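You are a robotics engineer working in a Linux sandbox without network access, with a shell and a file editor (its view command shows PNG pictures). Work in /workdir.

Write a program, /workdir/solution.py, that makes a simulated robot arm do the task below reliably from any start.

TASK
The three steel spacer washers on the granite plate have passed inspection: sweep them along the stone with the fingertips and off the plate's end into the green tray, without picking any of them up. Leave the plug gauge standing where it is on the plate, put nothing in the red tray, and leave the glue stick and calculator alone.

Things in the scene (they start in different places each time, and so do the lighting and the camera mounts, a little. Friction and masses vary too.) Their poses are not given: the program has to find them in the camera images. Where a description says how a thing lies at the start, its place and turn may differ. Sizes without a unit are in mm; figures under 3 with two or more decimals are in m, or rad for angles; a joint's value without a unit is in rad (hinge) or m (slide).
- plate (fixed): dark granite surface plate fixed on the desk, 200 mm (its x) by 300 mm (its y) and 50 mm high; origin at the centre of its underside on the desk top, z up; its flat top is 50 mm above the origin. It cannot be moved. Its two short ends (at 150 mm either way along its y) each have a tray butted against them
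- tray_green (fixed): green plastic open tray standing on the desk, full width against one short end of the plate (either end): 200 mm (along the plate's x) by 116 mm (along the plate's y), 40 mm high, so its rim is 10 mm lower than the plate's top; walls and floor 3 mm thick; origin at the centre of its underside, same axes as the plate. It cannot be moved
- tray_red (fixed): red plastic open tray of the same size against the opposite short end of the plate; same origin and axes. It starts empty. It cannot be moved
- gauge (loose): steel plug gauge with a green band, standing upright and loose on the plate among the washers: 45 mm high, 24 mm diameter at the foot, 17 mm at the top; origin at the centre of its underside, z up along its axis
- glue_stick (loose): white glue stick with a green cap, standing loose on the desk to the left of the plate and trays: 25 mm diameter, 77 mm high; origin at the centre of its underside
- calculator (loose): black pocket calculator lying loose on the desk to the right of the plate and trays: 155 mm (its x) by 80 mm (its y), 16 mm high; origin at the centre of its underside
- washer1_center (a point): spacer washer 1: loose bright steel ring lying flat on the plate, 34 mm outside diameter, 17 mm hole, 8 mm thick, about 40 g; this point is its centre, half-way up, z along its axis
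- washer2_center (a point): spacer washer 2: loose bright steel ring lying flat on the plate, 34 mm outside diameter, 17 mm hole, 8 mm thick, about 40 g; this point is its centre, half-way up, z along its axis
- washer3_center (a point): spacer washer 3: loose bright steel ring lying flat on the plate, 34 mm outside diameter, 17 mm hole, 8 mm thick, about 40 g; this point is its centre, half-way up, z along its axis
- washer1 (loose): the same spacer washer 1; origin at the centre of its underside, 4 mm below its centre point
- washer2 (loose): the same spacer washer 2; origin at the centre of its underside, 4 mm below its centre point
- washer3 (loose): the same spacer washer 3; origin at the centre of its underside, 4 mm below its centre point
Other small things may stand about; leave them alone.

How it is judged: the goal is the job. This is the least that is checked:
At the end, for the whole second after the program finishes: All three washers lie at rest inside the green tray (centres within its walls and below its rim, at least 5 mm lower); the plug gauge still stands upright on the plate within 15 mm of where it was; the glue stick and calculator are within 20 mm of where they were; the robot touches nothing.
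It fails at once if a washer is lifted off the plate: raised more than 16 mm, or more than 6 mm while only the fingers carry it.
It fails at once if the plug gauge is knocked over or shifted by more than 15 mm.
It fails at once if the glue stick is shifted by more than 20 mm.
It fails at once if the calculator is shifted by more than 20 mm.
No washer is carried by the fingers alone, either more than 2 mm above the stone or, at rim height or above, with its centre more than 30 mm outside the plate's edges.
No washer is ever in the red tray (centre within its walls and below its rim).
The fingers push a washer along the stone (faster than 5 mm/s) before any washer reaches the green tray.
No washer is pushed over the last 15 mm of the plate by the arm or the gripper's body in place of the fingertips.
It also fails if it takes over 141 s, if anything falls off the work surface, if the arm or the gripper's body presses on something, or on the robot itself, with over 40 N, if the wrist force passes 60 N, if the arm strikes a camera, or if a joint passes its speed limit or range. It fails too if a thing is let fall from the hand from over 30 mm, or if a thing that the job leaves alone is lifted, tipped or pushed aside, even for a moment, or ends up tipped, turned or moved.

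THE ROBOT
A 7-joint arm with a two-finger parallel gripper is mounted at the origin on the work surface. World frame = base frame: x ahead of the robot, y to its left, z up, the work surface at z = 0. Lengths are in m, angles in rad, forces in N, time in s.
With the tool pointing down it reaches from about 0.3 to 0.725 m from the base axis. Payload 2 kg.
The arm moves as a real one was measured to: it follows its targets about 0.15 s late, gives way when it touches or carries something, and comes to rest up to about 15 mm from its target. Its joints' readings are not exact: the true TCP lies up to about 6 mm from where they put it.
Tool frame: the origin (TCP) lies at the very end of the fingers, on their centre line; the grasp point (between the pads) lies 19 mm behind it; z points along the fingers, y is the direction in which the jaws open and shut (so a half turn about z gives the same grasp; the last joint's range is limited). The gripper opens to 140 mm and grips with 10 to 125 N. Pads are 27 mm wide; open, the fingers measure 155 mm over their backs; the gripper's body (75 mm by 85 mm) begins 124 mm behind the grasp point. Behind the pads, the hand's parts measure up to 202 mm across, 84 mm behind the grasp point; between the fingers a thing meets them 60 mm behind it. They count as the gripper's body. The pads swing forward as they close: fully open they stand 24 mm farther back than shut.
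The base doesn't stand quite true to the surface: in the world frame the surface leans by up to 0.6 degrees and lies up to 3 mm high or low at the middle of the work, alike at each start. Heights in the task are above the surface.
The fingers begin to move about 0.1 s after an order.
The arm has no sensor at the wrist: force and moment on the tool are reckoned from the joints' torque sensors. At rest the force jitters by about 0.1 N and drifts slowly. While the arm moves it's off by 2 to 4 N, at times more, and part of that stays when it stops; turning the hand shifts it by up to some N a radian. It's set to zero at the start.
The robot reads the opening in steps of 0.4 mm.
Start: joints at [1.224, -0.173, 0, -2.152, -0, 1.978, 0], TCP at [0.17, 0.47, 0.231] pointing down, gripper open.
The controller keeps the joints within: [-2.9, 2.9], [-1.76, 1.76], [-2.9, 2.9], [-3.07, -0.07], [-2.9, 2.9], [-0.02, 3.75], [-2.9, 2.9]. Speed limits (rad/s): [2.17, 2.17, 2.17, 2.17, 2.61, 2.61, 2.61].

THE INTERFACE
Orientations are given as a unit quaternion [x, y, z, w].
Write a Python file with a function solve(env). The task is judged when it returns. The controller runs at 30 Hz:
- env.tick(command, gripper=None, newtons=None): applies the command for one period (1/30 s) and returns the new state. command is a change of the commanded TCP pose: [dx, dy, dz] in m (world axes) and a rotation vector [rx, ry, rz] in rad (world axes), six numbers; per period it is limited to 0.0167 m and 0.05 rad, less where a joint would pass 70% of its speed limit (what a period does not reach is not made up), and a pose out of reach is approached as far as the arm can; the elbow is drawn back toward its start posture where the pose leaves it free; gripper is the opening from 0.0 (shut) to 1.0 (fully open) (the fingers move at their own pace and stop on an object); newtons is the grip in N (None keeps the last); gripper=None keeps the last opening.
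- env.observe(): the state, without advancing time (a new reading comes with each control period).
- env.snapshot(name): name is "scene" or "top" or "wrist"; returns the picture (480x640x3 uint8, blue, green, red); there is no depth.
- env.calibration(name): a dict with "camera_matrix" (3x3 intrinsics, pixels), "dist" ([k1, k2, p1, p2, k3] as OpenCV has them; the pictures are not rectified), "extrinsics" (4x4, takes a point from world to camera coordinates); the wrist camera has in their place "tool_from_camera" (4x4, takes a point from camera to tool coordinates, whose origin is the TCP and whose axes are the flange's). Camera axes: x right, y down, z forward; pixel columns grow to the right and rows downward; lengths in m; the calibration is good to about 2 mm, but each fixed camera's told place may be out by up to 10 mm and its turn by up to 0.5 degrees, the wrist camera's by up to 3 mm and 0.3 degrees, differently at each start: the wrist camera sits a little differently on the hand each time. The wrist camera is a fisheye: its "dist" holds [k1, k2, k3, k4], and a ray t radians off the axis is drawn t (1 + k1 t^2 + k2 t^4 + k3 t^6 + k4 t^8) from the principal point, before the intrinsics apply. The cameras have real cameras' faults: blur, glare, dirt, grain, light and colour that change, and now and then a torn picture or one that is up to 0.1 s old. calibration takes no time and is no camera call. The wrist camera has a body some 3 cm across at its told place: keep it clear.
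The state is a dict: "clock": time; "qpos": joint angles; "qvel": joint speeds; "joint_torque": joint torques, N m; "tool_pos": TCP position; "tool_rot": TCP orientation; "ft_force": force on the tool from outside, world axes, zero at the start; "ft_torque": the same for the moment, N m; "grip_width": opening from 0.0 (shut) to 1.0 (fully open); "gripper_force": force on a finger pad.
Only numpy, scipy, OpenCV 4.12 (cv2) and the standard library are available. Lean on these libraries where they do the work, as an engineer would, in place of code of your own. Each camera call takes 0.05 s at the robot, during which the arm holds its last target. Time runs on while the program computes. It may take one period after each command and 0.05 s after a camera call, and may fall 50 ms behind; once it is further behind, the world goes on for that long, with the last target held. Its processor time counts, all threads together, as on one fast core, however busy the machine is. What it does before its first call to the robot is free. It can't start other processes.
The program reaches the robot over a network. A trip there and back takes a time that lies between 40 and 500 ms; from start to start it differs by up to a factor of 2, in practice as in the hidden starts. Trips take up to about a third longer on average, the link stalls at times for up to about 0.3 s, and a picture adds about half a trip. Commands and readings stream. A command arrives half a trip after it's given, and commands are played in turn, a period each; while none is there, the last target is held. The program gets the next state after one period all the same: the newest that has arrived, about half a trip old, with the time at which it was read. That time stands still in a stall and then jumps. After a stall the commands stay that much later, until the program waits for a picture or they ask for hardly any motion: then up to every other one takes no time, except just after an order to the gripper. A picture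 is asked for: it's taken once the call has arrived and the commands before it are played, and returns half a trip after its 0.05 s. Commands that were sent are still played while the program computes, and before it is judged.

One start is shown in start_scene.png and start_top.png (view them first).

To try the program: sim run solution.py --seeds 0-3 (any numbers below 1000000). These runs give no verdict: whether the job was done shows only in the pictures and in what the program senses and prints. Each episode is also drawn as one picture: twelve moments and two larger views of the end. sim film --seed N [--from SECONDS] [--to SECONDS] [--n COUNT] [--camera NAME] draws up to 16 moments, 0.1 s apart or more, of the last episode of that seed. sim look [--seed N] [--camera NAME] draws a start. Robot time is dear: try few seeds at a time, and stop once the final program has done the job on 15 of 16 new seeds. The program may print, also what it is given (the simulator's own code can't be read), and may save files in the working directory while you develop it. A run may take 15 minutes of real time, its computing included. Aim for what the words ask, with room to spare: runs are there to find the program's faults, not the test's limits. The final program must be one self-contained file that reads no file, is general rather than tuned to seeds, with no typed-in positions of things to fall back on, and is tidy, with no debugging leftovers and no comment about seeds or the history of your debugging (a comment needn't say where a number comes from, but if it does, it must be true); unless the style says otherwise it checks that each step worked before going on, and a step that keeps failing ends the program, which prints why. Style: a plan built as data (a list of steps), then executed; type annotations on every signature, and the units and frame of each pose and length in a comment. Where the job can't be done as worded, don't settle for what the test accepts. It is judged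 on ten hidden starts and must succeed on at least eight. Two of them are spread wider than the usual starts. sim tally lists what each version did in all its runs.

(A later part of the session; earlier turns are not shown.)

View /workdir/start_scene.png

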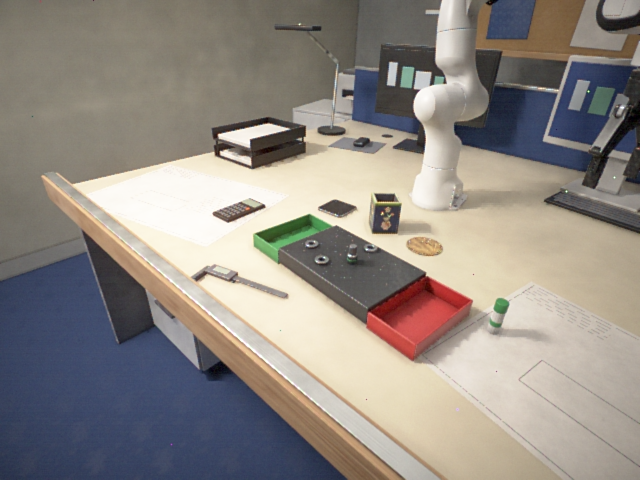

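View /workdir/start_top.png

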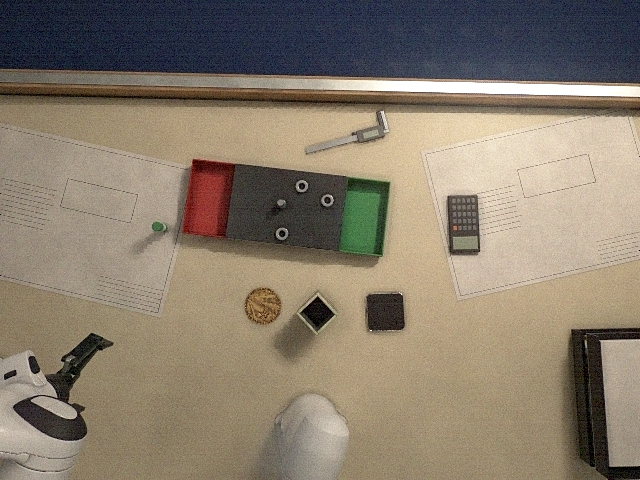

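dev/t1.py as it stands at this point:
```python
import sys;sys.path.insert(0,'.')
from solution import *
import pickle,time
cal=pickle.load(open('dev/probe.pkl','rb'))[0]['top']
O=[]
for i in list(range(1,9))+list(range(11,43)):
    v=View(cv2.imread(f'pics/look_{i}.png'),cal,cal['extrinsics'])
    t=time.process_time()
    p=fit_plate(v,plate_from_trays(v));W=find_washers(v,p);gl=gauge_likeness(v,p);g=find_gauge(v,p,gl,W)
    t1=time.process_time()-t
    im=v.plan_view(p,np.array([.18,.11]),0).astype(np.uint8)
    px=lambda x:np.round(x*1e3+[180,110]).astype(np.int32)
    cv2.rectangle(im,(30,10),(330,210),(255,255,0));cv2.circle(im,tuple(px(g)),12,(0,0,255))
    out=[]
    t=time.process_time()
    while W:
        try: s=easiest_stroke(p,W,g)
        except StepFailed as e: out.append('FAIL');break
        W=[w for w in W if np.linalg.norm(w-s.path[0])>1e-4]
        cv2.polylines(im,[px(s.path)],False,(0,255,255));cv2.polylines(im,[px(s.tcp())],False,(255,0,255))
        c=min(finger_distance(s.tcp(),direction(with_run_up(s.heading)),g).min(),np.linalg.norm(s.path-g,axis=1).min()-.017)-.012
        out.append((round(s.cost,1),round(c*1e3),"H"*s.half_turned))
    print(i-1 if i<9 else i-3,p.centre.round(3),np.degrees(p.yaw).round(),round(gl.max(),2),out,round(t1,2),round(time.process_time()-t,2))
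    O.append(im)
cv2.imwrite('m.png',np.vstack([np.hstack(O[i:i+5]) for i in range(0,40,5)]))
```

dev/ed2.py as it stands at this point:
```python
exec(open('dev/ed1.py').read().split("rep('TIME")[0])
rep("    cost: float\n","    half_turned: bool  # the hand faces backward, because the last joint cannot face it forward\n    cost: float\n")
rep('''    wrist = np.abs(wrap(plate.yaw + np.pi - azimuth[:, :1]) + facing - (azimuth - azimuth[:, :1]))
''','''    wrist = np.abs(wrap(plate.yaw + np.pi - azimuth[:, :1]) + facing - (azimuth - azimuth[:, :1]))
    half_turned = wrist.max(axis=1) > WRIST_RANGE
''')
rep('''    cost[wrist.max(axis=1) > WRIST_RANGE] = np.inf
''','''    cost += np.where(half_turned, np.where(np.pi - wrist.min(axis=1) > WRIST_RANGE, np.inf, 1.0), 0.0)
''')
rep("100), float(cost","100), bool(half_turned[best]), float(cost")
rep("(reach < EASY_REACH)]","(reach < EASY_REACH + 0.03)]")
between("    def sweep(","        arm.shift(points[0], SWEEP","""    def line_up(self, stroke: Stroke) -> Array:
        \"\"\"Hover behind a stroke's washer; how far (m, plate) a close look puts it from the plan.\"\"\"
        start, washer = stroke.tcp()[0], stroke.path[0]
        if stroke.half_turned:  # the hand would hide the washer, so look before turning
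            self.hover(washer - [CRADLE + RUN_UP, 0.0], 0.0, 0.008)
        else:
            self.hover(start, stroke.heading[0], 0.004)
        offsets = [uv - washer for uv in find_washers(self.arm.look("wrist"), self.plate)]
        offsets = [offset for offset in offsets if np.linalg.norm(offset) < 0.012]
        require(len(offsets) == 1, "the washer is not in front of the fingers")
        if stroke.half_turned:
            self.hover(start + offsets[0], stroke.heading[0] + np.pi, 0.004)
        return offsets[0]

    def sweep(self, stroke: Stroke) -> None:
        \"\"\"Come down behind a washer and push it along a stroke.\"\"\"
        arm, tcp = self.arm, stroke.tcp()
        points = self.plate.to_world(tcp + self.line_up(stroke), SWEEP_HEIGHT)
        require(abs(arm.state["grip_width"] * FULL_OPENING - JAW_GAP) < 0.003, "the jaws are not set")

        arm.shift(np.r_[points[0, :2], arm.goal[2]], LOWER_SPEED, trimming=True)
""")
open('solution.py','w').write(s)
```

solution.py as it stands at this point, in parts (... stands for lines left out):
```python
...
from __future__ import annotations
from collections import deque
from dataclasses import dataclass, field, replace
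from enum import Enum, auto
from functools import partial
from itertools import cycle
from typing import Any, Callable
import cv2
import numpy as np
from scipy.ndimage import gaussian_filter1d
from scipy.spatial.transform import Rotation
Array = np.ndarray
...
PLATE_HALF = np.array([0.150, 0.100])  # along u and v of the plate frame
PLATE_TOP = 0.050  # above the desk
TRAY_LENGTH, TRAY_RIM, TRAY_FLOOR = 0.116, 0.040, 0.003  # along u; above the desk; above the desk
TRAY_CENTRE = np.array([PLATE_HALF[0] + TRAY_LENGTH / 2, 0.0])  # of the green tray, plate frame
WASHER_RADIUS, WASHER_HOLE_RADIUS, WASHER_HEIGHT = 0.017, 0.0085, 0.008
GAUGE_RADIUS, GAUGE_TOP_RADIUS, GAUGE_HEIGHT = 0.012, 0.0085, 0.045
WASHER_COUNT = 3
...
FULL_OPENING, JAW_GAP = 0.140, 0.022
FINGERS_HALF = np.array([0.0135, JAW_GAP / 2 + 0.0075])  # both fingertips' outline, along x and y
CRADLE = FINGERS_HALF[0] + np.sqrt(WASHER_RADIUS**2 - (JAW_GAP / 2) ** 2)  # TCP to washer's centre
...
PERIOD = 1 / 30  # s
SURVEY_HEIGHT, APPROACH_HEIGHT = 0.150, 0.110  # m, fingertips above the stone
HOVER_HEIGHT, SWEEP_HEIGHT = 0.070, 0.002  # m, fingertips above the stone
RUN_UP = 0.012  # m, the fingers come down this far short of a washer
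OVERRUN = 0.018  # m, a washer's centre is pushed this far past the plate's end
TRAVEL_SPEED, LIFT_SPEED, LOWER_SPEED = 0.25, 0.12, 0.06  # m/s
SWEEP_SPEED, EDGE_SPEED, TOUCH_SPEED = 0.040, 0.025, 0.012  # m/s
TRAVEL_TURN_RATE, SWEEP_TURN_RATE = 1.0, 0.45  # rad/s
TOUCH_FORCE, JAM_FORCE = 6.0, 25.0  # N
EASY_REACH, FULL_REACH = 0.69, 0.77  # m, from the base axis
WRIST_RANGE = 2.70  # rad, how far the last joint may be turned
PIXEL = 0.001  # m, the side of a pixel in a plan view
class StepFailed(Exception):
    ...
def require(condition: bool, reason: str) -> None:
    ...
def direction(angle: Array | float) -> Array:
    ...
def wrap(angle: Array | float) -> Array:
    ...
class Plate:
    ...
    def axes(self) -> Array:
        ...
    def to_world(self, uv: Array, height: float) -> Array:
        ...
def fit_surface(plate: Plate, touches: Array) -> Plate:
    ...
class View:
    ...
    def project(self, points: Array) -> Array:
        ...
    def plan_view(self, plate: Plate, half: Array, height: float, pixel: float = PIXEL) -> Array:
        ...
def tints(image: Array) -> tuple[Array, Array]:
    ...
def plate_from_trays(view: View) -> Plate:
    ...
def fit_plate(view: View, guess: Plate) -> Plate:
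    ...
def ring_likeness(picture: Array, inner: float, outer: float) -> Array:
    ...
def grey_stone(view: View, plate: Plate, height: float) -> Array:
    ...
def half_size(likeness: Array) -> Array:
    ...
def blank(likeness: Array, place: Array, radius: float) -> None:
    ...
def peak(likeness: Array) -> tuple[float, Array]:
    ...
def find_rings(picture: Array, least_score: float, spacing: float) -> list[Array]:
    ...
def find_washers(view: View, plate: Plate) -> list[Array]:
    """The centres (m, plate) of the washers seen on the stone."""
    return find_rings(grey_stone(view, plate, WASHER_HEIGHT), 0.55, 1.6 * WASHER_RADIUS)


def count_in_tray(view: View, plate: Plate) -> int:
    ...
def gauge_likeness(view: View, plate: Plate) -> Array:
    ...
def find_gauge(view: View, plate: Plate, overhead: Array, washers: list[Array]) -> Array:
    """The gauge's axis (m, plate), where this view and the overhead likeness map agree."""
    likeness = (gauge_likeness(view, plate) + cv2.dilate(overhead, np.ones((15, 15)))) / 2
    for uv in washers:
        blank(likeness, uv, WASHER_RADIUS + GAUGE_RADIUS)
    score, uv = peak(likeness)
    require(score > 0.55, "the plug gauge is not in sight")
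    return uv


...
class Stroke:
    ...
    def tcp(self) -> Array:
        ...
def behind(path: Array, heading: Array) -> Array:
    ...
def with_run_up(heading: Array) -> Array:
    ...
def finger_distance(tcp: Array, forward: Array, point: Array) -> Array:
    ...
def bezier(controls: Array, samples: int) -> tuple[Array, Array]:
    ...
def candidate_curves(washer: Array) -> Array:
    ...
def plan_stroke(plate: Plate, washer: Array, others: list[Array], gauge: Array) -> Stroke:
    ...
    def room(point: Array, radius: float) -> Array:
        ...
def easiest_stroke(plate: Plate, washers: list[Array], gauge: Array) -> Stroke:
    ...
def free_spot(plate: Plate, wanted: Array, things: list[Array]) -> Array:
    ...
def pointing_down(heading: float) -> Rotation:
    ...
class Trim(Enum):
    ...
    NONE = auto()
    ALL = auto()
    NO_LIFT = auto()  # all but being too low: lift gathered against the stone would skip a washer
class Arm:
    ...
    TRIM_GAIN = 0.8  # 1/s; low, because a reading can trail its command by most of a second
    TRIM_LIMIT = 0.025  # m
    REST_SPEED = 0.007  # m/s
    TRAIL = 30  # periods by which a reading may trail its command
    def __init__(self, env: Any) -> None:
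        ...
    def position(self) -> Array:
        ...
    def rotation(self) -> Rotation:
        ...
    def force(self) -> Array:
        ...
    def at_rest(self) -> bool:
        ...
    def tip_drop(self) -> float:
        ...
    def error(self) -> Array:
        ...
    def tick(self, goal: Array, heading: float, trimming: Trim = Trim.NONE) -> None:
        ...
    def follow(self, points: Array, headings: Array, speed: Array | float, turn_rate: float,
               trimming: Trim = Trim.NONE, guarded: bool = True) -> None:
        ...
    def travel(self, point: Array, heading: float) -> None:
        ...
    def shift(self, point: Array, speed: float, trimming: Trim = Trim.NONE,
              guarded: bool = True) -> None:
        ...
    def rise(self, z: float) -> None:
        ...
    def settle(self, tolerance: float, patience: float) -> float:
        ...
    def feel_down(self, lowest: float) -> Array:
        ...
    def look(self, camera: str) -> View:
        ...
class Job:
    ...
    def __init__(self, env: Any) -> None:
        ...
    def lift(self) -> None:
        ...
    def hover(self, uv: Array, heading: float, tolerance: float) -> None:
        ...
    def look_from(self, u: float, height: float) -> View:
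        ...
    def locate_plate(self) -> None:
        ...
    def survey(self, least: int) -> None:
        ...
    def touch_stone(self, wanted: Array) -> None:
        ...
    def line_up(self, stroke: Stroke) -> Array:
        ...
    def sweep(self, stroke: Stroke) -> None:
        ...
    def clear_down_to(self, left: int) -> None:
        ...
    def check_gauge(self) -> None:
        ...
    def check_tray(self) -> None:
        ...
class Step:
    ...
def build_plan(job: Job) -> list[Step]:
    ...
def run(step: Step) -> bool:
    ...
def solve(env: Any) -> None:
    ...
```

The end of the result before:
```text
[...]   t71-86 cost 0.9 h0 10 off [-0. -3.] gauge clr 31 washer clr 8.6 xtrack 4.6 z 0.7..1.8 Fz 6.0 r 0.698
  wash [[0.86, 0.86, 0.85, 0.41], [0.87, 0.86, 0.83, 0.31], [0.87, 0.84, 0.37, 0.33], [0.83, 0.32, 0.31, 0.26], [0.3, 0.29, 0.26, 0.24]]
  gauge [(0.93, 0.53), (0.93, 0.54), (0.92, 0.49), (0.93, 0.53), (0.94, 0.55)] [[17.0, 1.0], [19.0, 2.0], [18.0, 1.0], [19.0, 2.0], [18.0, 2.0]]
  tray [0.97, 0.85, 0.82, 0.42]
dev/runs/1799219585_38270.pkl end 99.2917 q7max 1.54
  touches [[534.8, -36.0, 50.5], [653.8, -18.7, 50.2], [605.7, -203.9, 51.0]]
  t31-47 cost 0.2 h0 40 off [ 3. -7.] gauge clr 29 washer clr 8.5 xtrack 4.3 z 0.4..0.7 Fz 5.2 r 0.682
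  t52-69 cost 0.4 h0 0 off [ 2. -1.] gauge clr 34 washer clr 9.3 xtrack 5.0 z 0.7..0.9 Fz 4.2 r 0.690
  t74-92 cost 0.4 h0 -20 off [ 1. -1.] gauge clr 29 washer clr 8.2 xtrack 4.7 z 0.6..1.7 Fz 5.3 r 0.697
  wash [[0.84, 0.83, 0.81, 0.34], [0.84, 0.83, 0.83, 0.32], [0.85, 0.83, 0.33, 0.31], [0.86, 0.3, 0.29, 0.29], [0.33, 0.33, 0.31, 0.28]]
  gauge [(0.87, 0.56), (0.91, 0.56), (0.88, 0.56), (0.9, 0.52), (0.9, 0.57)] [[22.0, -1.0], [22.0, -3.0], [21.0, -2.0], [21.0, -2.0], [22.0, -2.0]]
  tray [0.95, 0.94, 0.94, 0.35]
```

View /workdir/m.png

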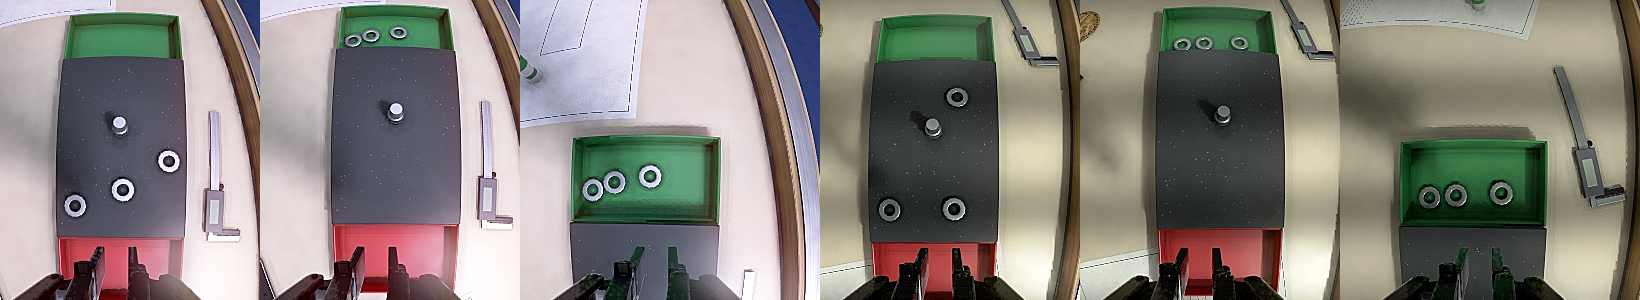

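```bash
cd /workdir; sed -n 1,60p solution.py; sed -n 375,700p solution.py; awk 'length>105' solution.py; python3 -m pyflakes solution.py
```

```text
"""Sweep three washers off a granite plate into the green tray with the fingertips.

The jaws are held a little apart, so that the two fingertips cradle a washer from behind without
gripping it, and are steered along a curve that keeps clear of the plug gauge.

Lengths are in m, angles in rad, forces in N and times in s. The frames are:
  world  the robot's base frame, as the joint readings give it;
  plate  (u, v) from the plate's centre, u toward the green tray, v to the left of u;
  tool   origin at the TCP, z along the fingers, y across the jaws.
A heading is the direction of -x of the tool (the wrist camera's side), measured about world z.
"""
from __future__ import annotations

from collections import deque
from dataclasses import dataclass, field, replace
from enum import Enum, auto
from functools import partial
from itertools import cycle
from typing import Any, Callable

import cv2
import numpy as np
from scipy.ndimage import gaussian_filter1d
from scipy.spatial.transform import Rotation

Array = np.ndarray

# The scene's sizes, m.
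PLATE_HALF = np.array([0.150, 0.100])  # along u and v of the plate frame
PLATE_TOP = 0.050  # above the desk
TRAY_LENGTH, TRAY_RIM, TRAY_FLOOR = 0.116, 0.040, 0.003  # along u; above the desk; above the desk
TRAY_CENTRE = np.array([PLATE_HALF[0] + TRAY_LENGTH / 2, 0.0])  # of the green tray, plate frame
WASHER_RADIUS, WASHER_HOLE_RADIUS, WASHER_HEIGHT = 0.017, 0.0085, 0.008
GAUGE_RADIUS, GAUGE_TOP_RADIUS, GAUGE_HEIGHT = 0.012, 0.0085, 0.045
WASHER_COUNT = 3

# The hand, m, tool frame.
FULL_OPENING, JAW_GAP = 0.140, 0.022
FINGERS_HALF = np.array([0.0135, JAW_GAP / 2 + 0.0075])  # both fingertips' outline, along x and y
CRADLE = FINGERS_HALF[0] + np.sqrt(WASHER_RADIUS**2 - (JAW_GAP / 2) ** 2)  # TCP to washer's centre

# The motions.
PERIOD = 1 / 30  # s
SURVEY_HEIGHT, APPROACH_HEIGHT = 0.150, 0.110  # m, fingertips above the stone
HOVER_HEIGHT, SWEEP_HEIGHT = 0.070, 0.002  # m, fingertips above the stone
RUN_UP = 0.012  # m, the fingers come down this far short of a washer
OVERRUN = 0.018  # m, a washer's centre is pushed this far past the plate's end
TRAVEL_SPEED, LIFT_SPEED, LOWER_SPEED = 0.25, 0.12, 0.06  # m/s
SWEEP_SPEED, EDGE_SPEED, TOUCH_SPEED = 0.040, 0.025, 0.012  # m/s
TRAVEL_TURN_RATE, SWEEP_TURN_RATE = 1.0, 0.45  # rad/s
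TOUCH_FORCE, JAM_FORCE = 6.0, 25.0  # N
EASY_REACH, FULL_REACH = 0.69, 0.77  # m, from the base axis
WRIST_RANGE = 2.70  # rad, how far the last joint may be turned

PIXEL = 0.001  # m, the side of a pixel in a plan view


class StepFailed(Exception):
    """A step's own check did not pass."""

def pointing_down(heading: float) -> Rotation:
    """The tool's orientation (world) with the fingers down, at a heading in rad."""
    return Rotation.from_euler("xz", [np.pi, heading + np.pi])


class Trim(Enum):
    """Which position errors the arm works off while it moves."""

    NONE = auto()
    ALL = auto()
    NO_LIFT = auto()  # all but being too low: lift gathered against the stone would skip a washer


class Arm:
    """Streams goal poses to the arm, and trims away the sag that joint friction leaves."""

    TRIM_GAIN = 0.8  # 1/s; low, because a reading can trail its command by most of a second
    TRIM_LIMIT = 0.025  # m
    REST_SPEED = 0.007  # m/s
    TRAIL = 30  # periods by which a reading may trail its command

    def __init__(self, env: Any) -> None:
        self.env = env
        self.state = env.observe()
        self.sent_position = self.position()  # m, world
        self.sent_rotation = self.rotation()  # world
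        self.goal = self.position()  # TCP, m, world
        x_axis = self.rotation().apply([1, 0, 0])
        self.heading = float(np.arctan2(x_axis[1], x_axis[0]) + np.pi)  # rad; pi is mid-range
        self.trim = np.zeros(3)  # m, world
        self.trail = deque([self.goal], maxlen=self.TRAIL)  # recent goals, m, world
        self.readings = deque([self.state], maxlen=5)

    def position(self) -> Array:
        """The TCP as last read, m, world."""
        return np.array(self.state["tool_pos"], float)

    def rotation(self) -> Rotation:
        return Rotation.from_quat(self.state["tool_rot"])

    def force(self) -> Array:
        """The force on the tool, N, world."""
        return np.array(self.state["ft_force"], float)

    def at_rest(self) -> bool:
        """Whether the TCP all but stood still over the last few readings."""
        first, last = self.readings[0], self.readings[-1]
        moved = np.linalg.norm(np.subtract(last["tool_pos"], first["tool_pos"]))
        return bool(moved <= self.REST_SPEED * (last["clock"] - first["clock"]))

    def tip_drop(self) -> float:
        """How far (m) the hand's tilt puts the fingertips' lowest corner below the TCP."""
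        return float(np.abs(self.rotation().as_matrix()[2, :2]) @ FINGERS_HALF)

    def error(self) -> Array:
        """From the TCP to the nearest point of the goal's recent trail, m, world."""
        offsets = np.array(self.trail) - self.position()
        return offsets[np.linalg.norm(offsets, axis=1).argmin()]

    def tick(self, goal: Array, heading: float, trimming: Trim = Trim.NONE) -> None:
        """Aim at a TCP position (m, world) and heading (rad, world) for one period."""
        self.goal, self.heading = goal, heading
        self.trail.append(goal)
        position, rotation = goal + self.trim, pointing_down(heading)
        command = np.r_[position - self.sent_position, (rotation * self.sent_rotation.inv()).as_rotvec()]
        self.sent_position, self.sent_rotation = position, rotation
        self.state = self.env.tick(command, JAW_GAP / FULL_OPENING)
        if self.state["clock"] > self.readings[-1]["clock"]:
            self.readings.append(self.state)
            if trimming is not Trim.NONE:
                change = self.TRIM_GAIN * PERIOD * self.error()
                if trimming is Trim.NO_LIFT:
                    change[2] = min(change[2], 0.0)
                self.trim = np.clip(self.trim + change, -self.TRIM_LIMIT, self.TRIM_LIMIT)

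    def follow(self, points: Array, headings: Array, speed: Array | float, turn_rate: float,
               trimming: Trim = Trim.NONE, guarded: bool = True) -> None:
        """Run through TCP points (n, 3; m, world) and headings (rad, world), easing in and out.

        `speed` (m/s, one in all or one for each point) and `turn_rate` (rad/s) are upper limits.
        """
        points, headings = np.vstack([self.goal, points]), np.r_[self.heading, headings]
        spans = np.maximum(np.linalg.norm(np.diff(points, axis=0), axis=1) / speed,
                           np.abs(np.diff(headings)) / turn_rate)
        times = np.r_[0, np.cumsum(spans + 1e-6)]
        pace = np.convolve(np.ones(int(times[-1] / PERIOD) + 1), np.hanning(15))
        poses = np.column_stack([points, headings])
        for time in np.cumsum(pace) / pace.sum() * times[-1]:
            pose = np.array([np.interp(time, times, column) for column in poses.T])
            self.tick(pose[:3], pose[3], trimming)
            require(not guarded or np.linalg.norm(self.force()) < JAM_FORCE, "the hand met something")

    def travel(self, point: Array, heading: float) -> None:
        """Go straight to a TCP position (m, world) and heading (rad, world) through free air."""
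        middle = np.arctan2(point[1], point[0]) + np.pi  # the heading at the last joint's mid-range
        self.follow(point[None], middle + wrap([heading - middle]), TRAVEL_SPEED, TRAVEL_TURN_RATE)

    def shift(self, point: Array, speed: float, trimming: Trim = Trim.NONE,
              guarded: bool = True) -> None:
        """Go straight to a TCP position (m, world) at `speed` m/s, without turning."""
        self.follow(point[None], np.array([self.heading]), speed, TRAVEL_TURN_RATE, trimming, guarded)

    def rise(self, z: float) -> None:
        """Go straight up to at least a height z (m, world)."""
        if self.goal[2] < z - 0.005:
            self.shift(np.r_[self.goal[:2], z], LIFT_SPEED, guarded=False)

    def settle(self, tolerance: float, patience: float) -> float:
        """Wait up to `patience` s to rest within `tolerance` m of the goal; the distance left, m."""
        for _ in range(round(patience / PERIOD)):
            self.tick(self.goal, self.heading, Trim.ALL if self.at_rest() else Trim.NONE)
            if self.at_rest() and np.linalg.norm(self.goal - self.position()) < tolerance:
                break
        return float(np.linalg.norm(self.goal - self.position()))

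    def feel_down(self, lowest: float) -> Array:
        """Creep down, no lower than z = `lowest`, until stopped; where the fingers touch. m, world."""
        free_force = self.force()[2]
        while not (self.force()[2] - free_force > TOUCH_FORCE and self.at_rest()):
            require(self.goal[2] > lowest and self.force()[2] < JAM_FORCE, "the stone was not felt")
            self.tick(self.goal - [0, 0, TOUCH_SPEED * PERIOD], self.heading)
        return self.position() - [0, 0, self.tip_drop()]

    def look(self, camera: str) -> View:
        image = self.env.snapshot(camera)
        self.state = self.env.observe()
        self.trail.extend([self.goal] * self.TRAIL)
        calibration = self.env.calibration(camera)
        if "extrinsics" in calibration:
            return View(image, calibration, np.asarray(calibration["extrinsics"]))
        world_from_tool = np.eye(4)
        world_from_tool[:3, :3], world_from_tool[:3, 3] = self.rotation().as_matrix(), self.position()
        return View(image, calibration, np.linalg.inv(world_from_tool @ calibration["tool_from_camera"]))


# ----------------------------------------------------------------------------------------- steps


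class Job:
    """What is known of the scene, and the steps that act on it."""

    plate: Plate
    overhead_gauge: Array  # likeness map of the plate from the top camera

    def __init__(self, env: Any) -> None:
        self.arm = Arm(env)
        self.washers: list[Array] | None = None  # those on the stone, m, plate; None if not known
        self.gauge_sightings: list[Array] = []  # the gauge's axis at each survey, m, plate
        self.touches: list[Array] = []  # points of the stone's surface, m, world
        self.sidesteps = cycle([0.0, 0.03, -0.03])  # m, along v

    def lift(self) -> None:
        """Raise the fingertips clear of everything on the plate."""
        self.arm.rise(self.plate.top + HOVER_HEIGHT)

    def hover(self, uv: Array, heading: float, tolerance: float) -> None:
        """Hold the TCP within about `tolerance` m over `uv` (m, plate), at a heading (rad, from u).

        Joint friction swings the hand sideways as it starts downward, so it arrives from above.
        """
        self.lift()
        self.arm.travel(self.plate.to_world(uv, APPROACH_HEIGHT), self.plate.yaw + heading)
        self.arm.shift(self.plate.to_world(uv, HOVER_HEIGHT), LIFT_SPEED)
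        require(self.arm.settle(tolerance, 3.0) < 0.010, "the arm did not get to its place")

    def look_from(self, u: float, height: float) -> View:
        """A wrist picture from `height` m over the plate's axis at u (m, plate).

        The place is varied sideways, so that glare or dirt does not hide the same thing twice.
        """
        point = self.plate.to_world(np.array([u, next(self.sidesteps)]), height)
        point[:2] *= min(1.0, EASY_REACH / np.linalg.norm(point[:2]))
        self.lift()
        self.arm.travel(point, self.plate.yaw)
        self.arm.settle(0.015, 2.0)
        return self.arm.look("wrist")

    def locate_plate(self) -> None:
        view = self.arm.look("top")
        self.plate = fit_plate(view, plate_from_trays(view))
        self.overhead_gauge = gauge_likeness(view, self.plate)

    def survey(self, least: int) -> None:
        """See the whole plate from above its red end; at least `least` washers must be on it."""
        view = self.look_from(-PLATE_HALF[0], SURVEY_HEIGHT)
        plate = fit_plate(view, self.plate)
        washers = find_washers(view, plate)
        require(len(washers) >= least, f"only {len(washers)} of {least} washers are in sight")
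        self.gauge_sightings.append(find_gauge(view, plate, self.overhead_gauge, washers))
        self.plate, self.washers = plate, washers

    def touch_stone(self, wanted: Array) -> None:
        """Feel for the stone near `wanted` (m, plate), and refit its surface to all touches."""
        uv = free_spot(self.plate, wanted, self.washers + self.gauge_sightings[-1:])
        doubt = 0.008 if self.touches else 0.014  # m, in the stone's height
        expected = self.plate.to_world(uv, 0.0)
        self.hover(uv, 0.0, 0.008)
        self.arm.shift(expected + [0, 0, doubt], LOWER_SPEED)
        touch = self.arm.feel_down(expected[2] - doubt - 0.025)
        self.lift()
        require(abs(touch[2] - expected[2]) < doubt, "the stone was felt at an unlikely height")
        self.touches.append(touch)
        self.plate = fit_surface(self.plate, np.array(self.touches))

    def line_up(self, stroke: Stroke) -> Array:
        """Hover behind a stroke's washer; how far (m, plate) a close look puts it from the plan."""
        start, washer = stroke.tcp()[0], stroke.path[0]
        if stroke.half_turned:  # the hand would hide the washer, so look before turning
            self.hover(washer - [CRADLE + RUN_UP, 0.0], 0.0, 0.008)
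        else:
            self.hover(start, stroke.heading[0], 0.004)
        offsets = [uv - washer for uv in find_washers(self.arm.look("wrist"), self.plate)]
        offsets = [offset for offset in offsets if np.linalg.norm(offset) < 0.012]
        require(len(offsets) == 1, "the washer is not in front of the fingers")
        if stroke.half_turned:
            self.hover(start + offsets[0], stroke.heading[0] + np.pi, 0.004)
        return offsets[0]

    def sweep(self, stroke: Stroke) -> None:
        """Come down behind a washer and push it along a stroke."""
        arm, tcp = self.arm, stroke.tcp()
        points = self.plate.to_world(tcp + self.line_up(stroke), SWEEP_HEIGHT)
        require(abs(arm.state["grip_width"] * FULL_OPENING - JAW_GAP) < 0.003, "the jaws are not set")

        arm.shift(np.r_[points[0, :2], arm.goal[2]], LOWER_SPEED, Trim.ALL)
        arm.shift(points[0], SWEEP_SPEED, Trim.ALL)
        require(arm.settle(0.002, 3.0) < 0.006 and arm.position()[2] - points[0, 2] < 0.003,
                "the fingers did not get down behind the washer")

        headings = arm.heading + with_run_up(stroke.heading) - stroke.heading[0]
        speeds = np.where(tcp[:, 0] + CRADLE > PLATE_HALF[0] - 0.010, EDGE_SPEED, SWEEP_SPEED)
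        arm.follow(points, headings, speeds, SWEEP_TURN_RATE, Trim.NO_LIFT)
        arm.settle(0.006, 2.0)

    def clear_down_to(self, left: int) -> None:
        """Sweep one washer off, and check by eye that just `left` remain on the plate."""
        if self.washers is None:
            self.survey(left)
        if len(self.washers) > left:
            stroke = easiest_stroke(self.plate, self.washers, self.gauge_sightings[-1])
            self.washers = None
            self.sweep(stroke)
            self.survey(left)
        require(len(self.washers) == left, "the washer is still on the plate")

    def check_gauge(self) -> None:
        """The gauge's top must have been seen in the same place last as first."""
        shift = np.linalg.norm(self.gauge_sightings[-1] - self.gauge_sightings[0])  # m
        require(shift < 0.008, f"the plug gauge seems to have moved {1000 * shift:.0f} mm")
        print(f"The plug gauge is seen {1000 * shift:.1f} mm from where it was first seen.")

    def check_tray(self) -> None:
        """All the washers must show in the green tray, seen from straight above."""
        count = count_in_tray(self.look_from(PLATE_HALF[0] - 0.020, HOVER_HEIGHT + 0.020), self.plate)
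        require(count == WASHER_COUNT, f"only {count} washers can be made out in the green tray")


@dataclass(frozen=True)
class Step:
    """One item of the plan; its action raises StepFailed if its check does not pass."""

    name: str
    action: Callable[[], None]
    tries: int = 3


def build_plan(job: Job) -> list[Step]:
    touch_places = np.array([[0.12, 0.06], [0.12, -0.06], [-0.12, 0.0]])  # m, plate
    return [
        Step("locate the plate", job.locate_plate, tries=5),
        Step("find the washers and the gauge", partial(job.survey, WASHER_COUNT), tries=5),
        *(Step("feel the stone's height", partial(job.touch_stone, uv)) for uv in touch_places),
        Step("look again, knowing the height", partial(job.survey, WASHER_COUNT), tries=5),
        *(Step(f"sweep washer {WASHER_COUNT - left}", partial(job.clear_down_to, left), tries=4)
          for left in reversed(range(WASHER_COUNT))),
        Step("count the washers in the tray", job.check_tray),
        Step("confirm that the gauge stands as it did", job.check_gauge, tries=1),
    ]


def run(step: Step) -> bool:
    """Try a step until it works or its tries are used up; whether it worked."""
    for attempt in range(1, step.tries + 1):
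        try:
            step.action()
            return True
        except StepFailed as failure:
            print(f"{step.name}, try {attempt} of {step.tries}: {failure}")
    return False


def solve(env: Any) -> None:
    job = Job(env)
    for step in build_plan(job):
        if not run(step):
            job.arm.rise(PLATE_TOP + HOVER_HEIGHT)
            print(f"Stopped: could not {step.name}.")
            return
    print("Done: all three washers are in the green tray.")
```

```bash
cd /workdir; python3 - <<'E'
exec(open('dev/ed1.py').read().split("rep('TIME")[0])
rep("WASHER_HEIGHT), 0.55,","WASHER_HEIGHT), 0.62,")
rep("require(score > 0.55,","require(score > 0.65,")
rep("norm(offset) < 0.012]","norm(offset) < 0.015]")
rep("# rad; pi is mid-range","# rad, world")
rep("would skip a washer","would skip a washer")
open('solution.py','w').write(s)
E
python3 dev/t1.py | grep -c FAIL; md5sum solution.py; time sim run solution.py --seeds 100-103
```

```text
0
d7296cd1ab2fc723da94b7ee27a28579  solution.py
seed 100: ran (94.81 s, 0.46 s of it while the program computed)
  peaks (forces smoothed over 0.04 s; joint_speed as a share of its limit): {'wrist_N': 14.7, 'joint_speed': 0.42}
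  printed:
    The plug gauge is seen 0.0 mm from where it was first seen.
    Done: all three washers are in the green tray.
seed 101: ran (92.11 s, 0.45 s of it while the program computed)
  peaks (forces smoothed over 0.04 s; joint_speed as a share of its limit): {'wrist_N': 13.28, 'joint_speed': 0.42}
  printed:
    The plug gauge is seen 1.0 mm from where it was first seen.
    Done: all three washers are in the green tray.
seed 102: ran (90.58 s, 0.39 s of it while the program computed)
  peaks (forces smoothed over 0.04 s; joint_speed as a share of its limit): {'wrist_N': 15.0, 'joint_speed': 0.38}
  printed:
    The plug gauge is seen 0.0 mm from where it was first seen.
    Done: all three washers are in the green tray.
seed 103: ran (94.97 s, 0.4 s of it while the program computed)
  peaks (forces smoothed over 0.04 s; joint_speed as a share of its limit): {'wrist_N': 16.85, 'joint_speed': 0.43}
  printed:
    The plug gauge is seen 1.4 mm from where it was first seen.
    Done: all three washers are in the green tray.
seed 100 drawn, picture: /workdir/pics/film_11_100.png
seed 101 drawn, picture: /workdir/pics/film_11_101.png
seed 102 drawn, picture: /workdir/pics/film_11_102.png
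seed 103 drawn, picture: /workdir/pics/film_11_103.png
4 run

real	3m14.968s
user	0m0.043s
sys	0m0.015s
```

```bash
cd /workdir; for r in 104-107 108-111 112-115; do sim run solution.py --seeds $r; done; python3 - <<'E'
import cv2,glob,numpy as np
I=[cv2.imread(glob.glob(f'pics/film_*_{s}.png')[0])[675:] for s in range(100,116)]
I=[np.hstack([i[:330,170:440],i[60:330,700:1130][np.linspace(0,269,330).astype(int)]]) for i in I]
for k in (0,1): cv2.imwrite(f'e{k}.png',np.vstack([np.hstack(I[8*k+j:8*k+j+2]) for j in (0,2,4,6)]))
E
```

View /workdir/e0.png

View /workdir/e1.png

```text
seed 104: ran (100.32 s, 0.33 s of it while the program computed)
  peaks (forces smoothed over 0.04 s; joint_speed as a share of its limit): {'wrist_N': 15.93, 'joint_speed': 0.48}
  printed:
    count the washers in the tray, try 1 of 3: only 2 washers can be made out in the green tray
    count the washers in the tray, try 2 of 3: only 2 washers can be made out in the green tray
    The plug gauge is seen 1.4 mm from where it was first seen.
    Done: all three washers are in the green tray.
seed 105: ran (91.64 s, 0.5 s of it while the program computed)
  peaks (forces smoothed over 0.04 s; joint_speed as a share of its limit): {'wrist_N': 15.95, 'joint_speed': 0.41}
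  printed:
    The plug gauge is seen 1.0 mm from where it was first seen.
    Done: all three washers are in the green tray.
seed 106: ran (99.1 s, 0.32 s of it while the program computed)
  peaks (forces smoothed over 0.04 s; joint_speed as a share of its limit): {'wrist_N': 15.46, 'joint_speed': 0.43}
  printed:
    look again, knowing the height, try 1 of 5: only 2 of 3 washers are in sight
    The plug gauge is seen 0.0 mm from where it was first seen.
    Done: all three washers are in the green tray.
seed 107: ran (92.6 s, 0.33 s of it while the program computed)
  peaks (forces smoothed over 0.04 s; joint_speed as a share of its limit): {'wrist_N': 15.0, 'joint_speed': 0.39}
  printed:
    count the washers in the tray, try 1 of 3: only 2 washers can be made out in the green tray
    count the washers in the tray, try 2 of 3: only 2 washers can be made out in the green tray
    count the washers in the tray, try 3 of 3: only 2 washers can be made out in the green tray
    Stopped: could not count the washers in the tray.
seed 104 drawn, picture: /workdir/pics/film_15_104.png
seed 105 drawn, picture: /workdir/pics/film_15_105.png
seed 106 drawn, picture: /workdir/pics/film_15_106.png
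seed 107 drawn, picture: /workdir/pics/film_15_107.png
4 run
seed 108: ran (92.26 s, 0.44 s of it while the program computed)
  peaks (forces smoothed over 0.04 s; joint_speed as a share of its limit): {'wrist_N': 13.41, 'joint_speed': 0.44}
  printed:
    The plug gauge is seen 1.0 mm from where it was first seen.
    Done: all three washers are in the green tray.
seed 109: ran (93.3 s, 0.31 s of it while the program computed)
  peaks (forces smoothed over 0.04 s; joint_speed as a share of its limit): {'wrist_N': 16.09, 'joint_speed': 0.45}
  printed:
    The plug gauge is seen 0.0 mm from where it was first seen.
    Done: all three washers are in the green tray.
seed 110: ran (95.25 s, 0.34 s of it while the program computed)
  peaks (forces smoothed over 0.04 s; joint_speed as a share of its limit): {'wrist_N': 15.18, 'joint_speed': 0.54}
  printed:
    The plug gauge is seen 0.0 mm from where it was first seen.
    Done: all three washers are in the green tray.
seed 111: ran (91.67 s, 0.41 s of it while the program computed)
  peaks (forces smoothed over 0.04 s; joint_speed as a share of its limit): {'wrist_N': 13.88, 'joint_speed': 0.47}
  printed:
    The plug gauge is seen 0.0 mm from where it was first seen.
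    Done: all three washers are in the green tray.
seed 108 drawn, picture: /workdir/pics/film_19_108.png
seed 109 drawn, picture: /workdir/pics/film_19_109.png
seed 110 drawn, picture: /workdir/pics/film_19_110.png
seed 111 drawn, picture: /workdir/pics/film_19_111.png
4 run
seed 112: ran (88.44 s, 0.3 s of it while the program computed)
  peaks (forces smoothed over 0.04 s; joint_speed as a share of its limit): {'wrist_N': 15.62, 'joint_speed': 0.45}
  printed:
    The plug gauge is seen 1.0 mm from where it was first seen.
    Done: all three washers are in the green tray.
seed 113: ran (95.16 s, 0.28 s of it while the program computed)
  peaks (forces smoothed over 0.04 s; joint_speed as a share of its limit): {'wrist_N': 15.4, 'joint_speed': 0.36}
  printed:
    The plug gauge is seen 1.4 mm from where it was first seen.
    Done: all three washers are in the green tray.
seed 114: ran (91.1 s, 0.32 s of it while the program computed)
  peaks (forces smoothed over 0.04 s; joint_speed as a share of its limit): {'wrist_N': 14.36, 'joint_speed': 0.42}
  printed:
    The plug gauge is seen 0.0 mm from where it was first seen.
    Done: all three washers are in the green tray.
seed 115: ran (100.48 s, 0.27 s of it while the program computed)
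  peaks (forces smoothed over 0.04 s; joint_speed as a share of its limit): {'wrist_N': 16.35, 'joint_speed': 0.41}
  printed:
    The plug gauge is seen 2.0 mm from where it was first seen.
    Done: all three washers are in the green tray.
seed 112 drawn, picture: /workdir/pics/film_23_112.png
seed 113 drawn, picture: /workdir/pics/film_23_113.png
seed 114 drawn, picture: /workdir/pics/film_23_114.png
seed 115 drawn, picture: /workdir/pics/film_23_115.png
4 run
```

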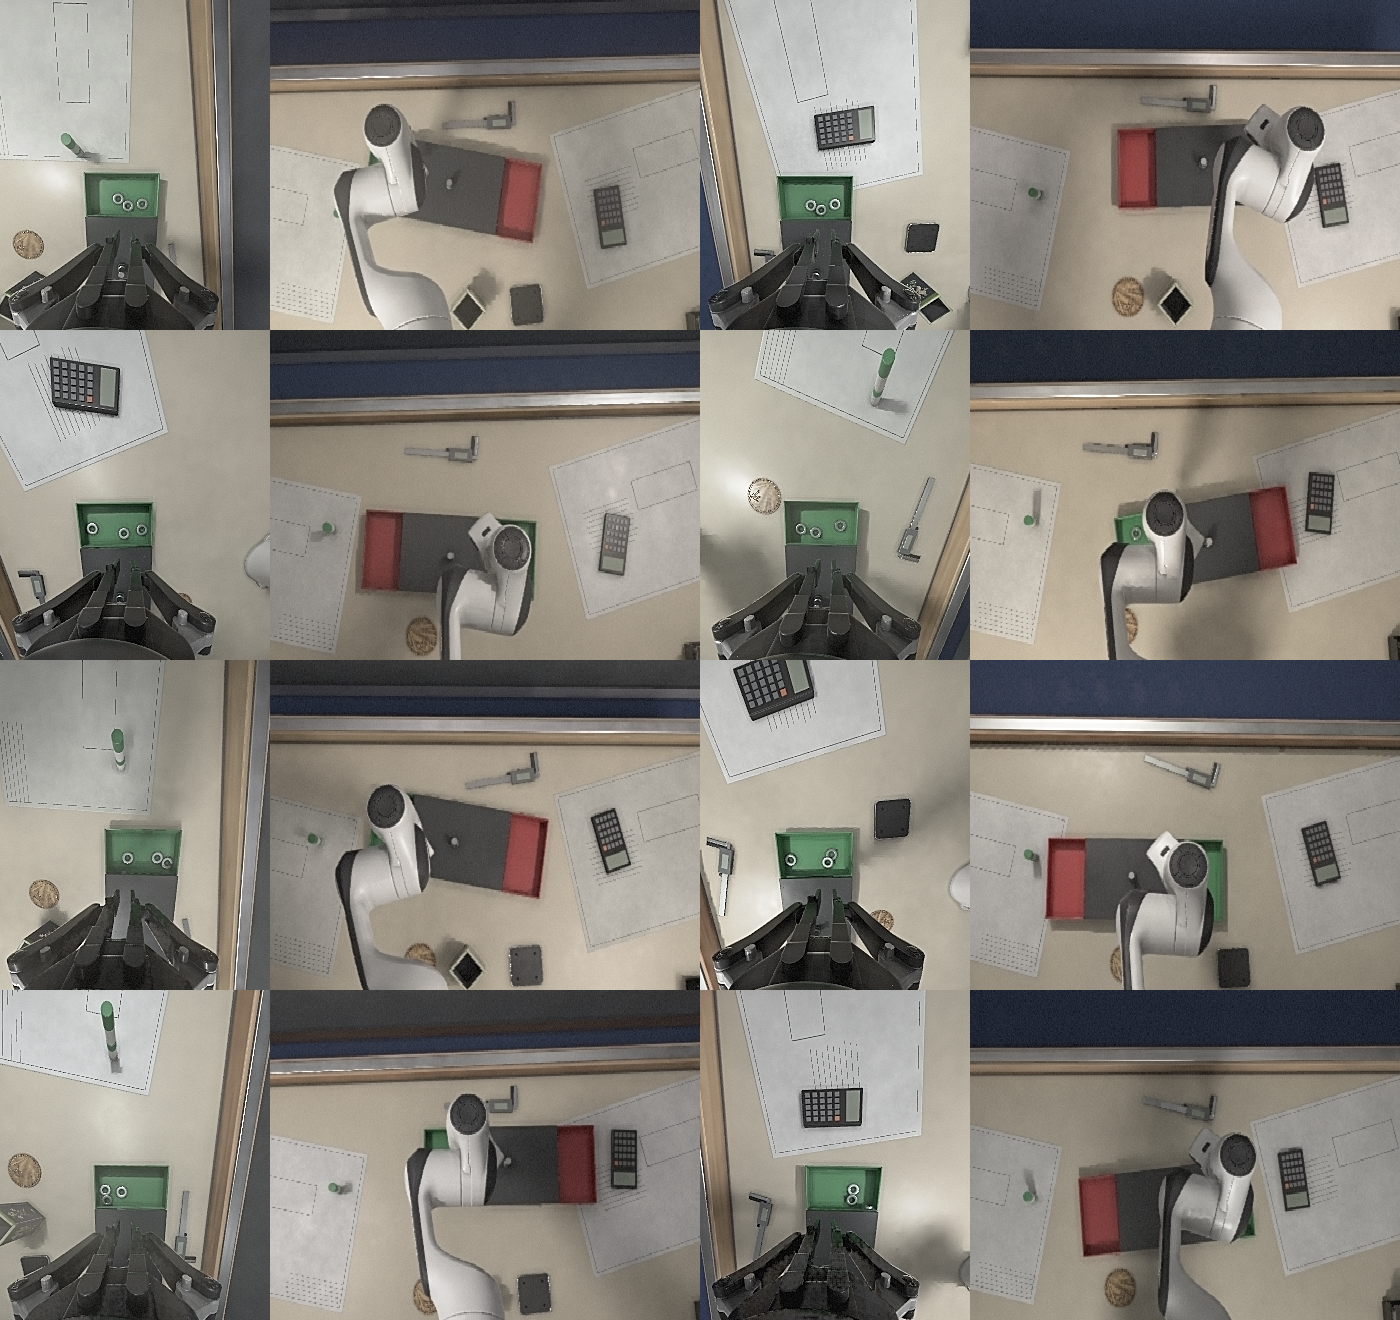

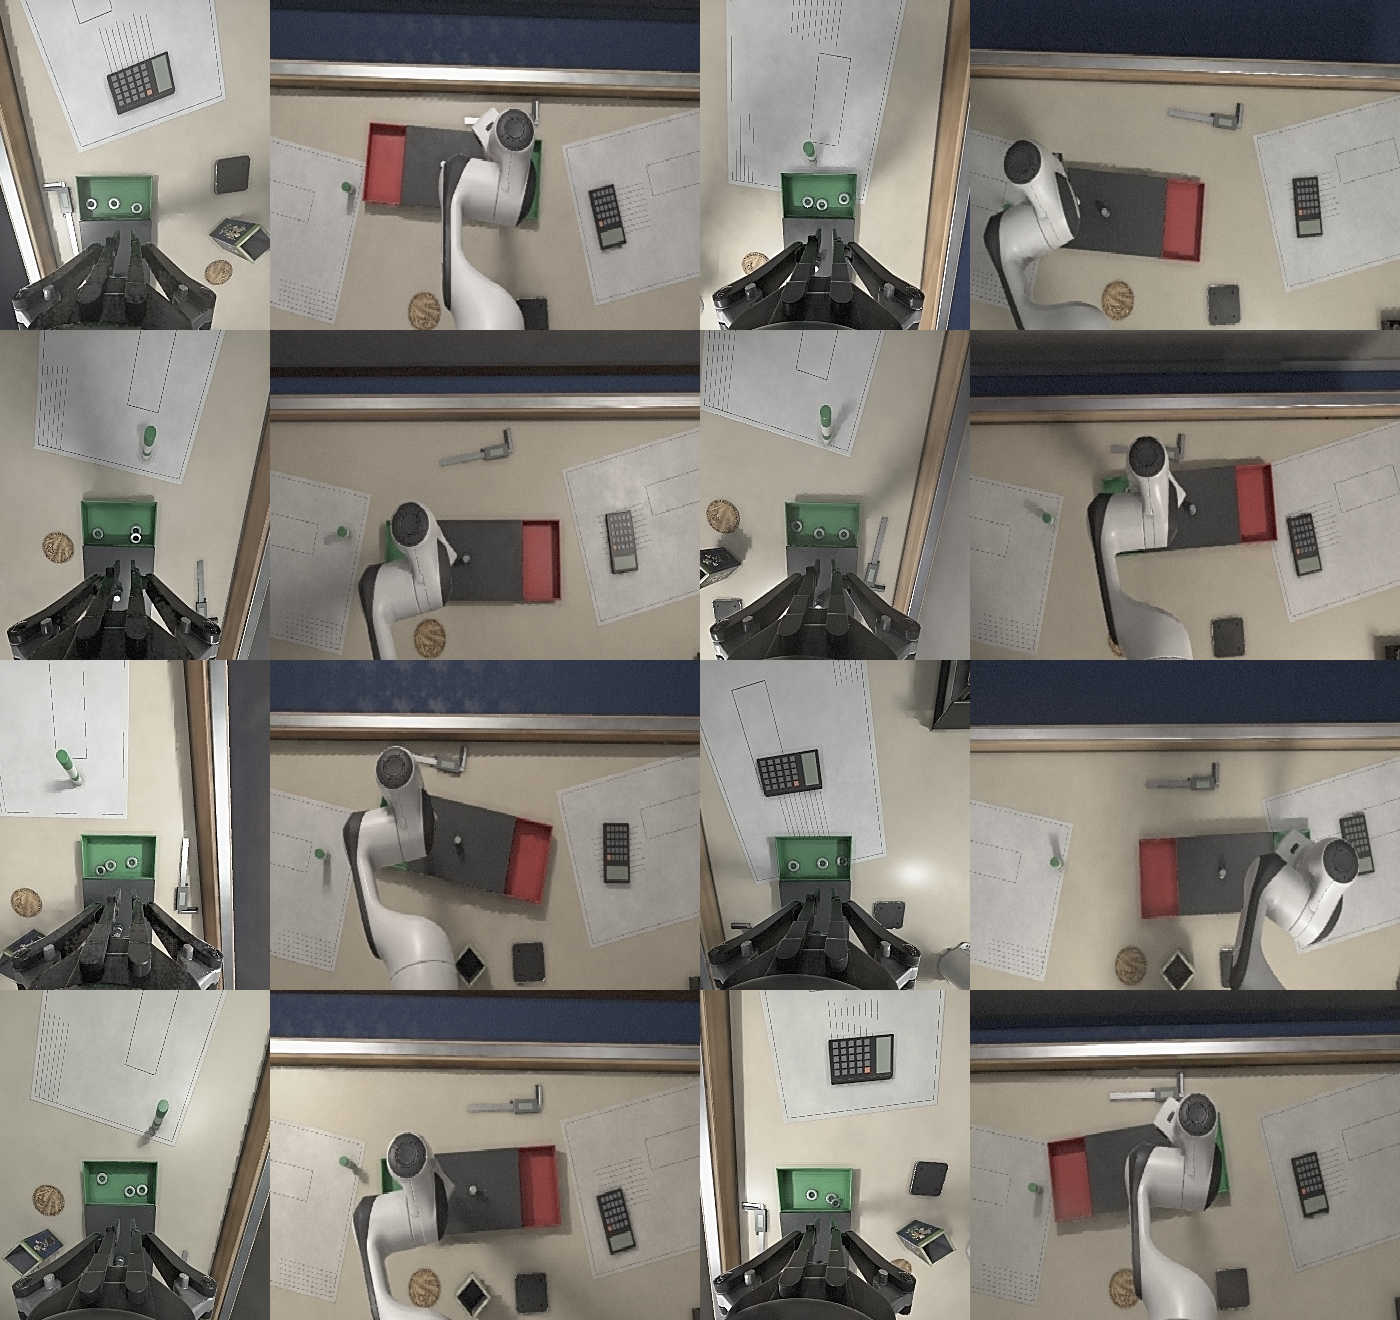

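```bash
cd /workdir; sim film --seed 107 --from 76 --to 92.5 --n 12 --camera wrist; python3 -c "
import cv2
i=cv2.imread('pics/film_15_107.png')[675:];cv2.imwrite('m.png',cv2.resize(i[160:250,260:370],None,fx=8,fy=8,interpolation=cv2.INTER_CUBIC))"; ls -t pics | head -2
```

View /workdir/m.png

```text
picture: /workdir/pics/part_0_107.png
part_0_107.png
film_23_115.png
```

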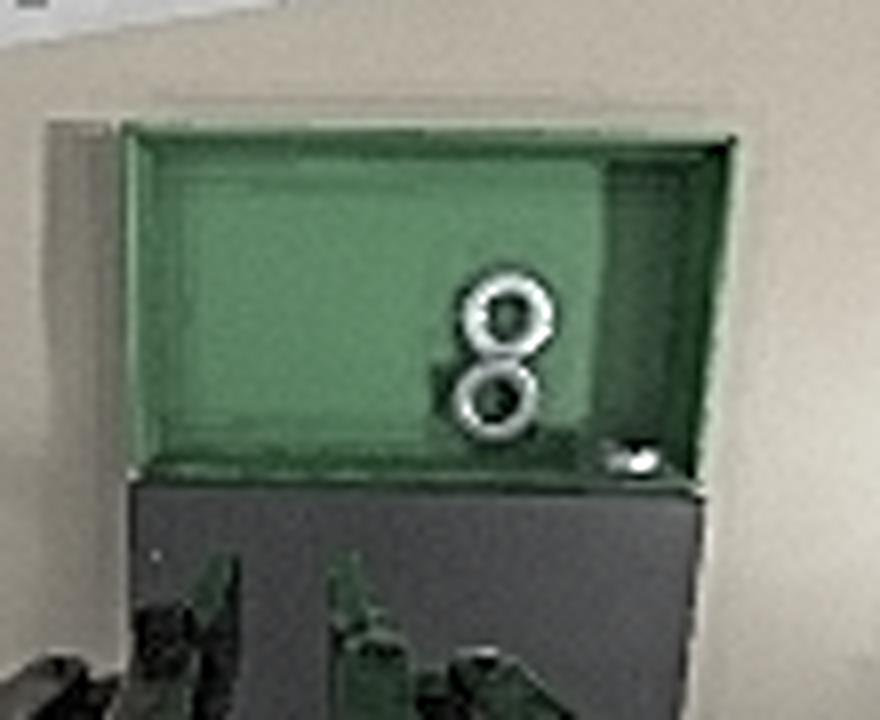

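View /workdir/pics/part_0_107.png

```bash
cd /workdir; sim tally; md5sum solution.py
```

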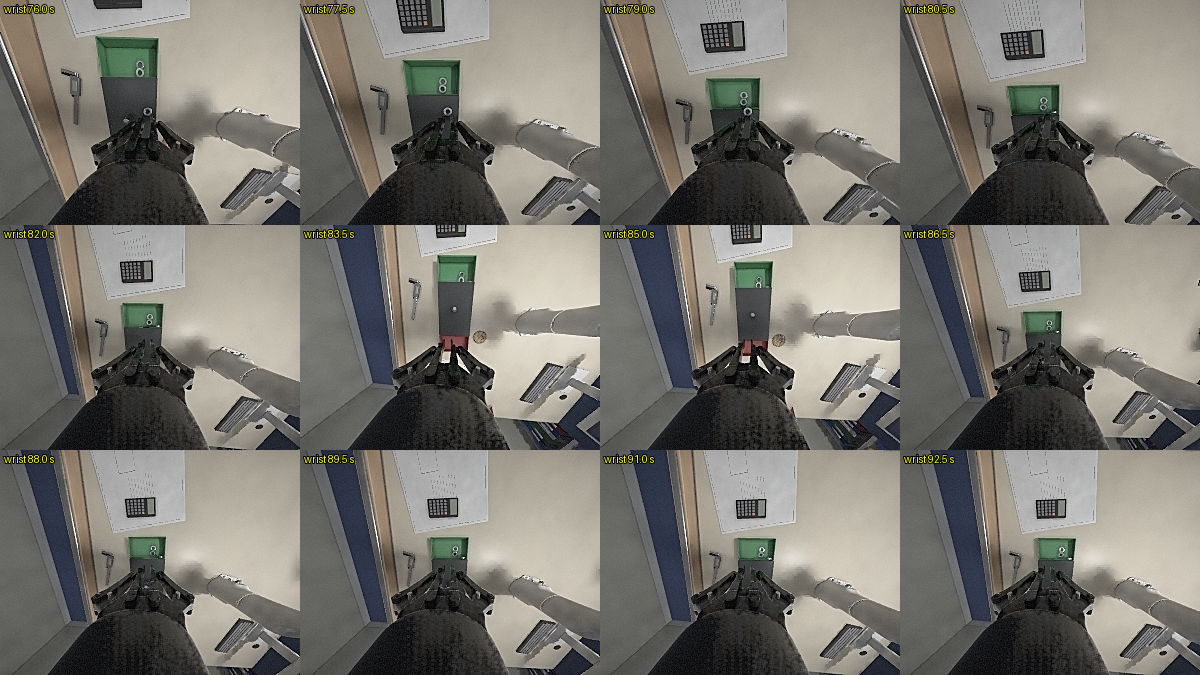

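```text
version 1, dev/probe.py: 1 runs, on seeds 0; peak wrist force 1 N, highest fall 0 mm, largest shift of a thing to be left alone 0 mm
version 2, dev/rec_solution.py: 1 runs, on seeds 1; peak wrist force 13 N, highest fall 14 mm, largest shift of a thing to be left alone 0 mm
version 3, dev/rec_solution.py: 3 runs, on seeds 13,15,19; peak wrist force 18 N, highest fall 15 mm, largest shift of a thing to be left alone 0 mm
version 4, dev/rec_solution.py: 2 runs, on seeds 15,38; peak wrist force 16 N, highest fall 17 mm, largest shift of a thing to be left alone 0 mm
version 5, solution.py as it stands: 16 runs, on seeds 100-115; peak wrist force 17 N, highest fall 17 mm, largest shift of a thing to be left alone 0 mm
d7296cd1ab2fc723da94b7ee27a28579  solution.py
```

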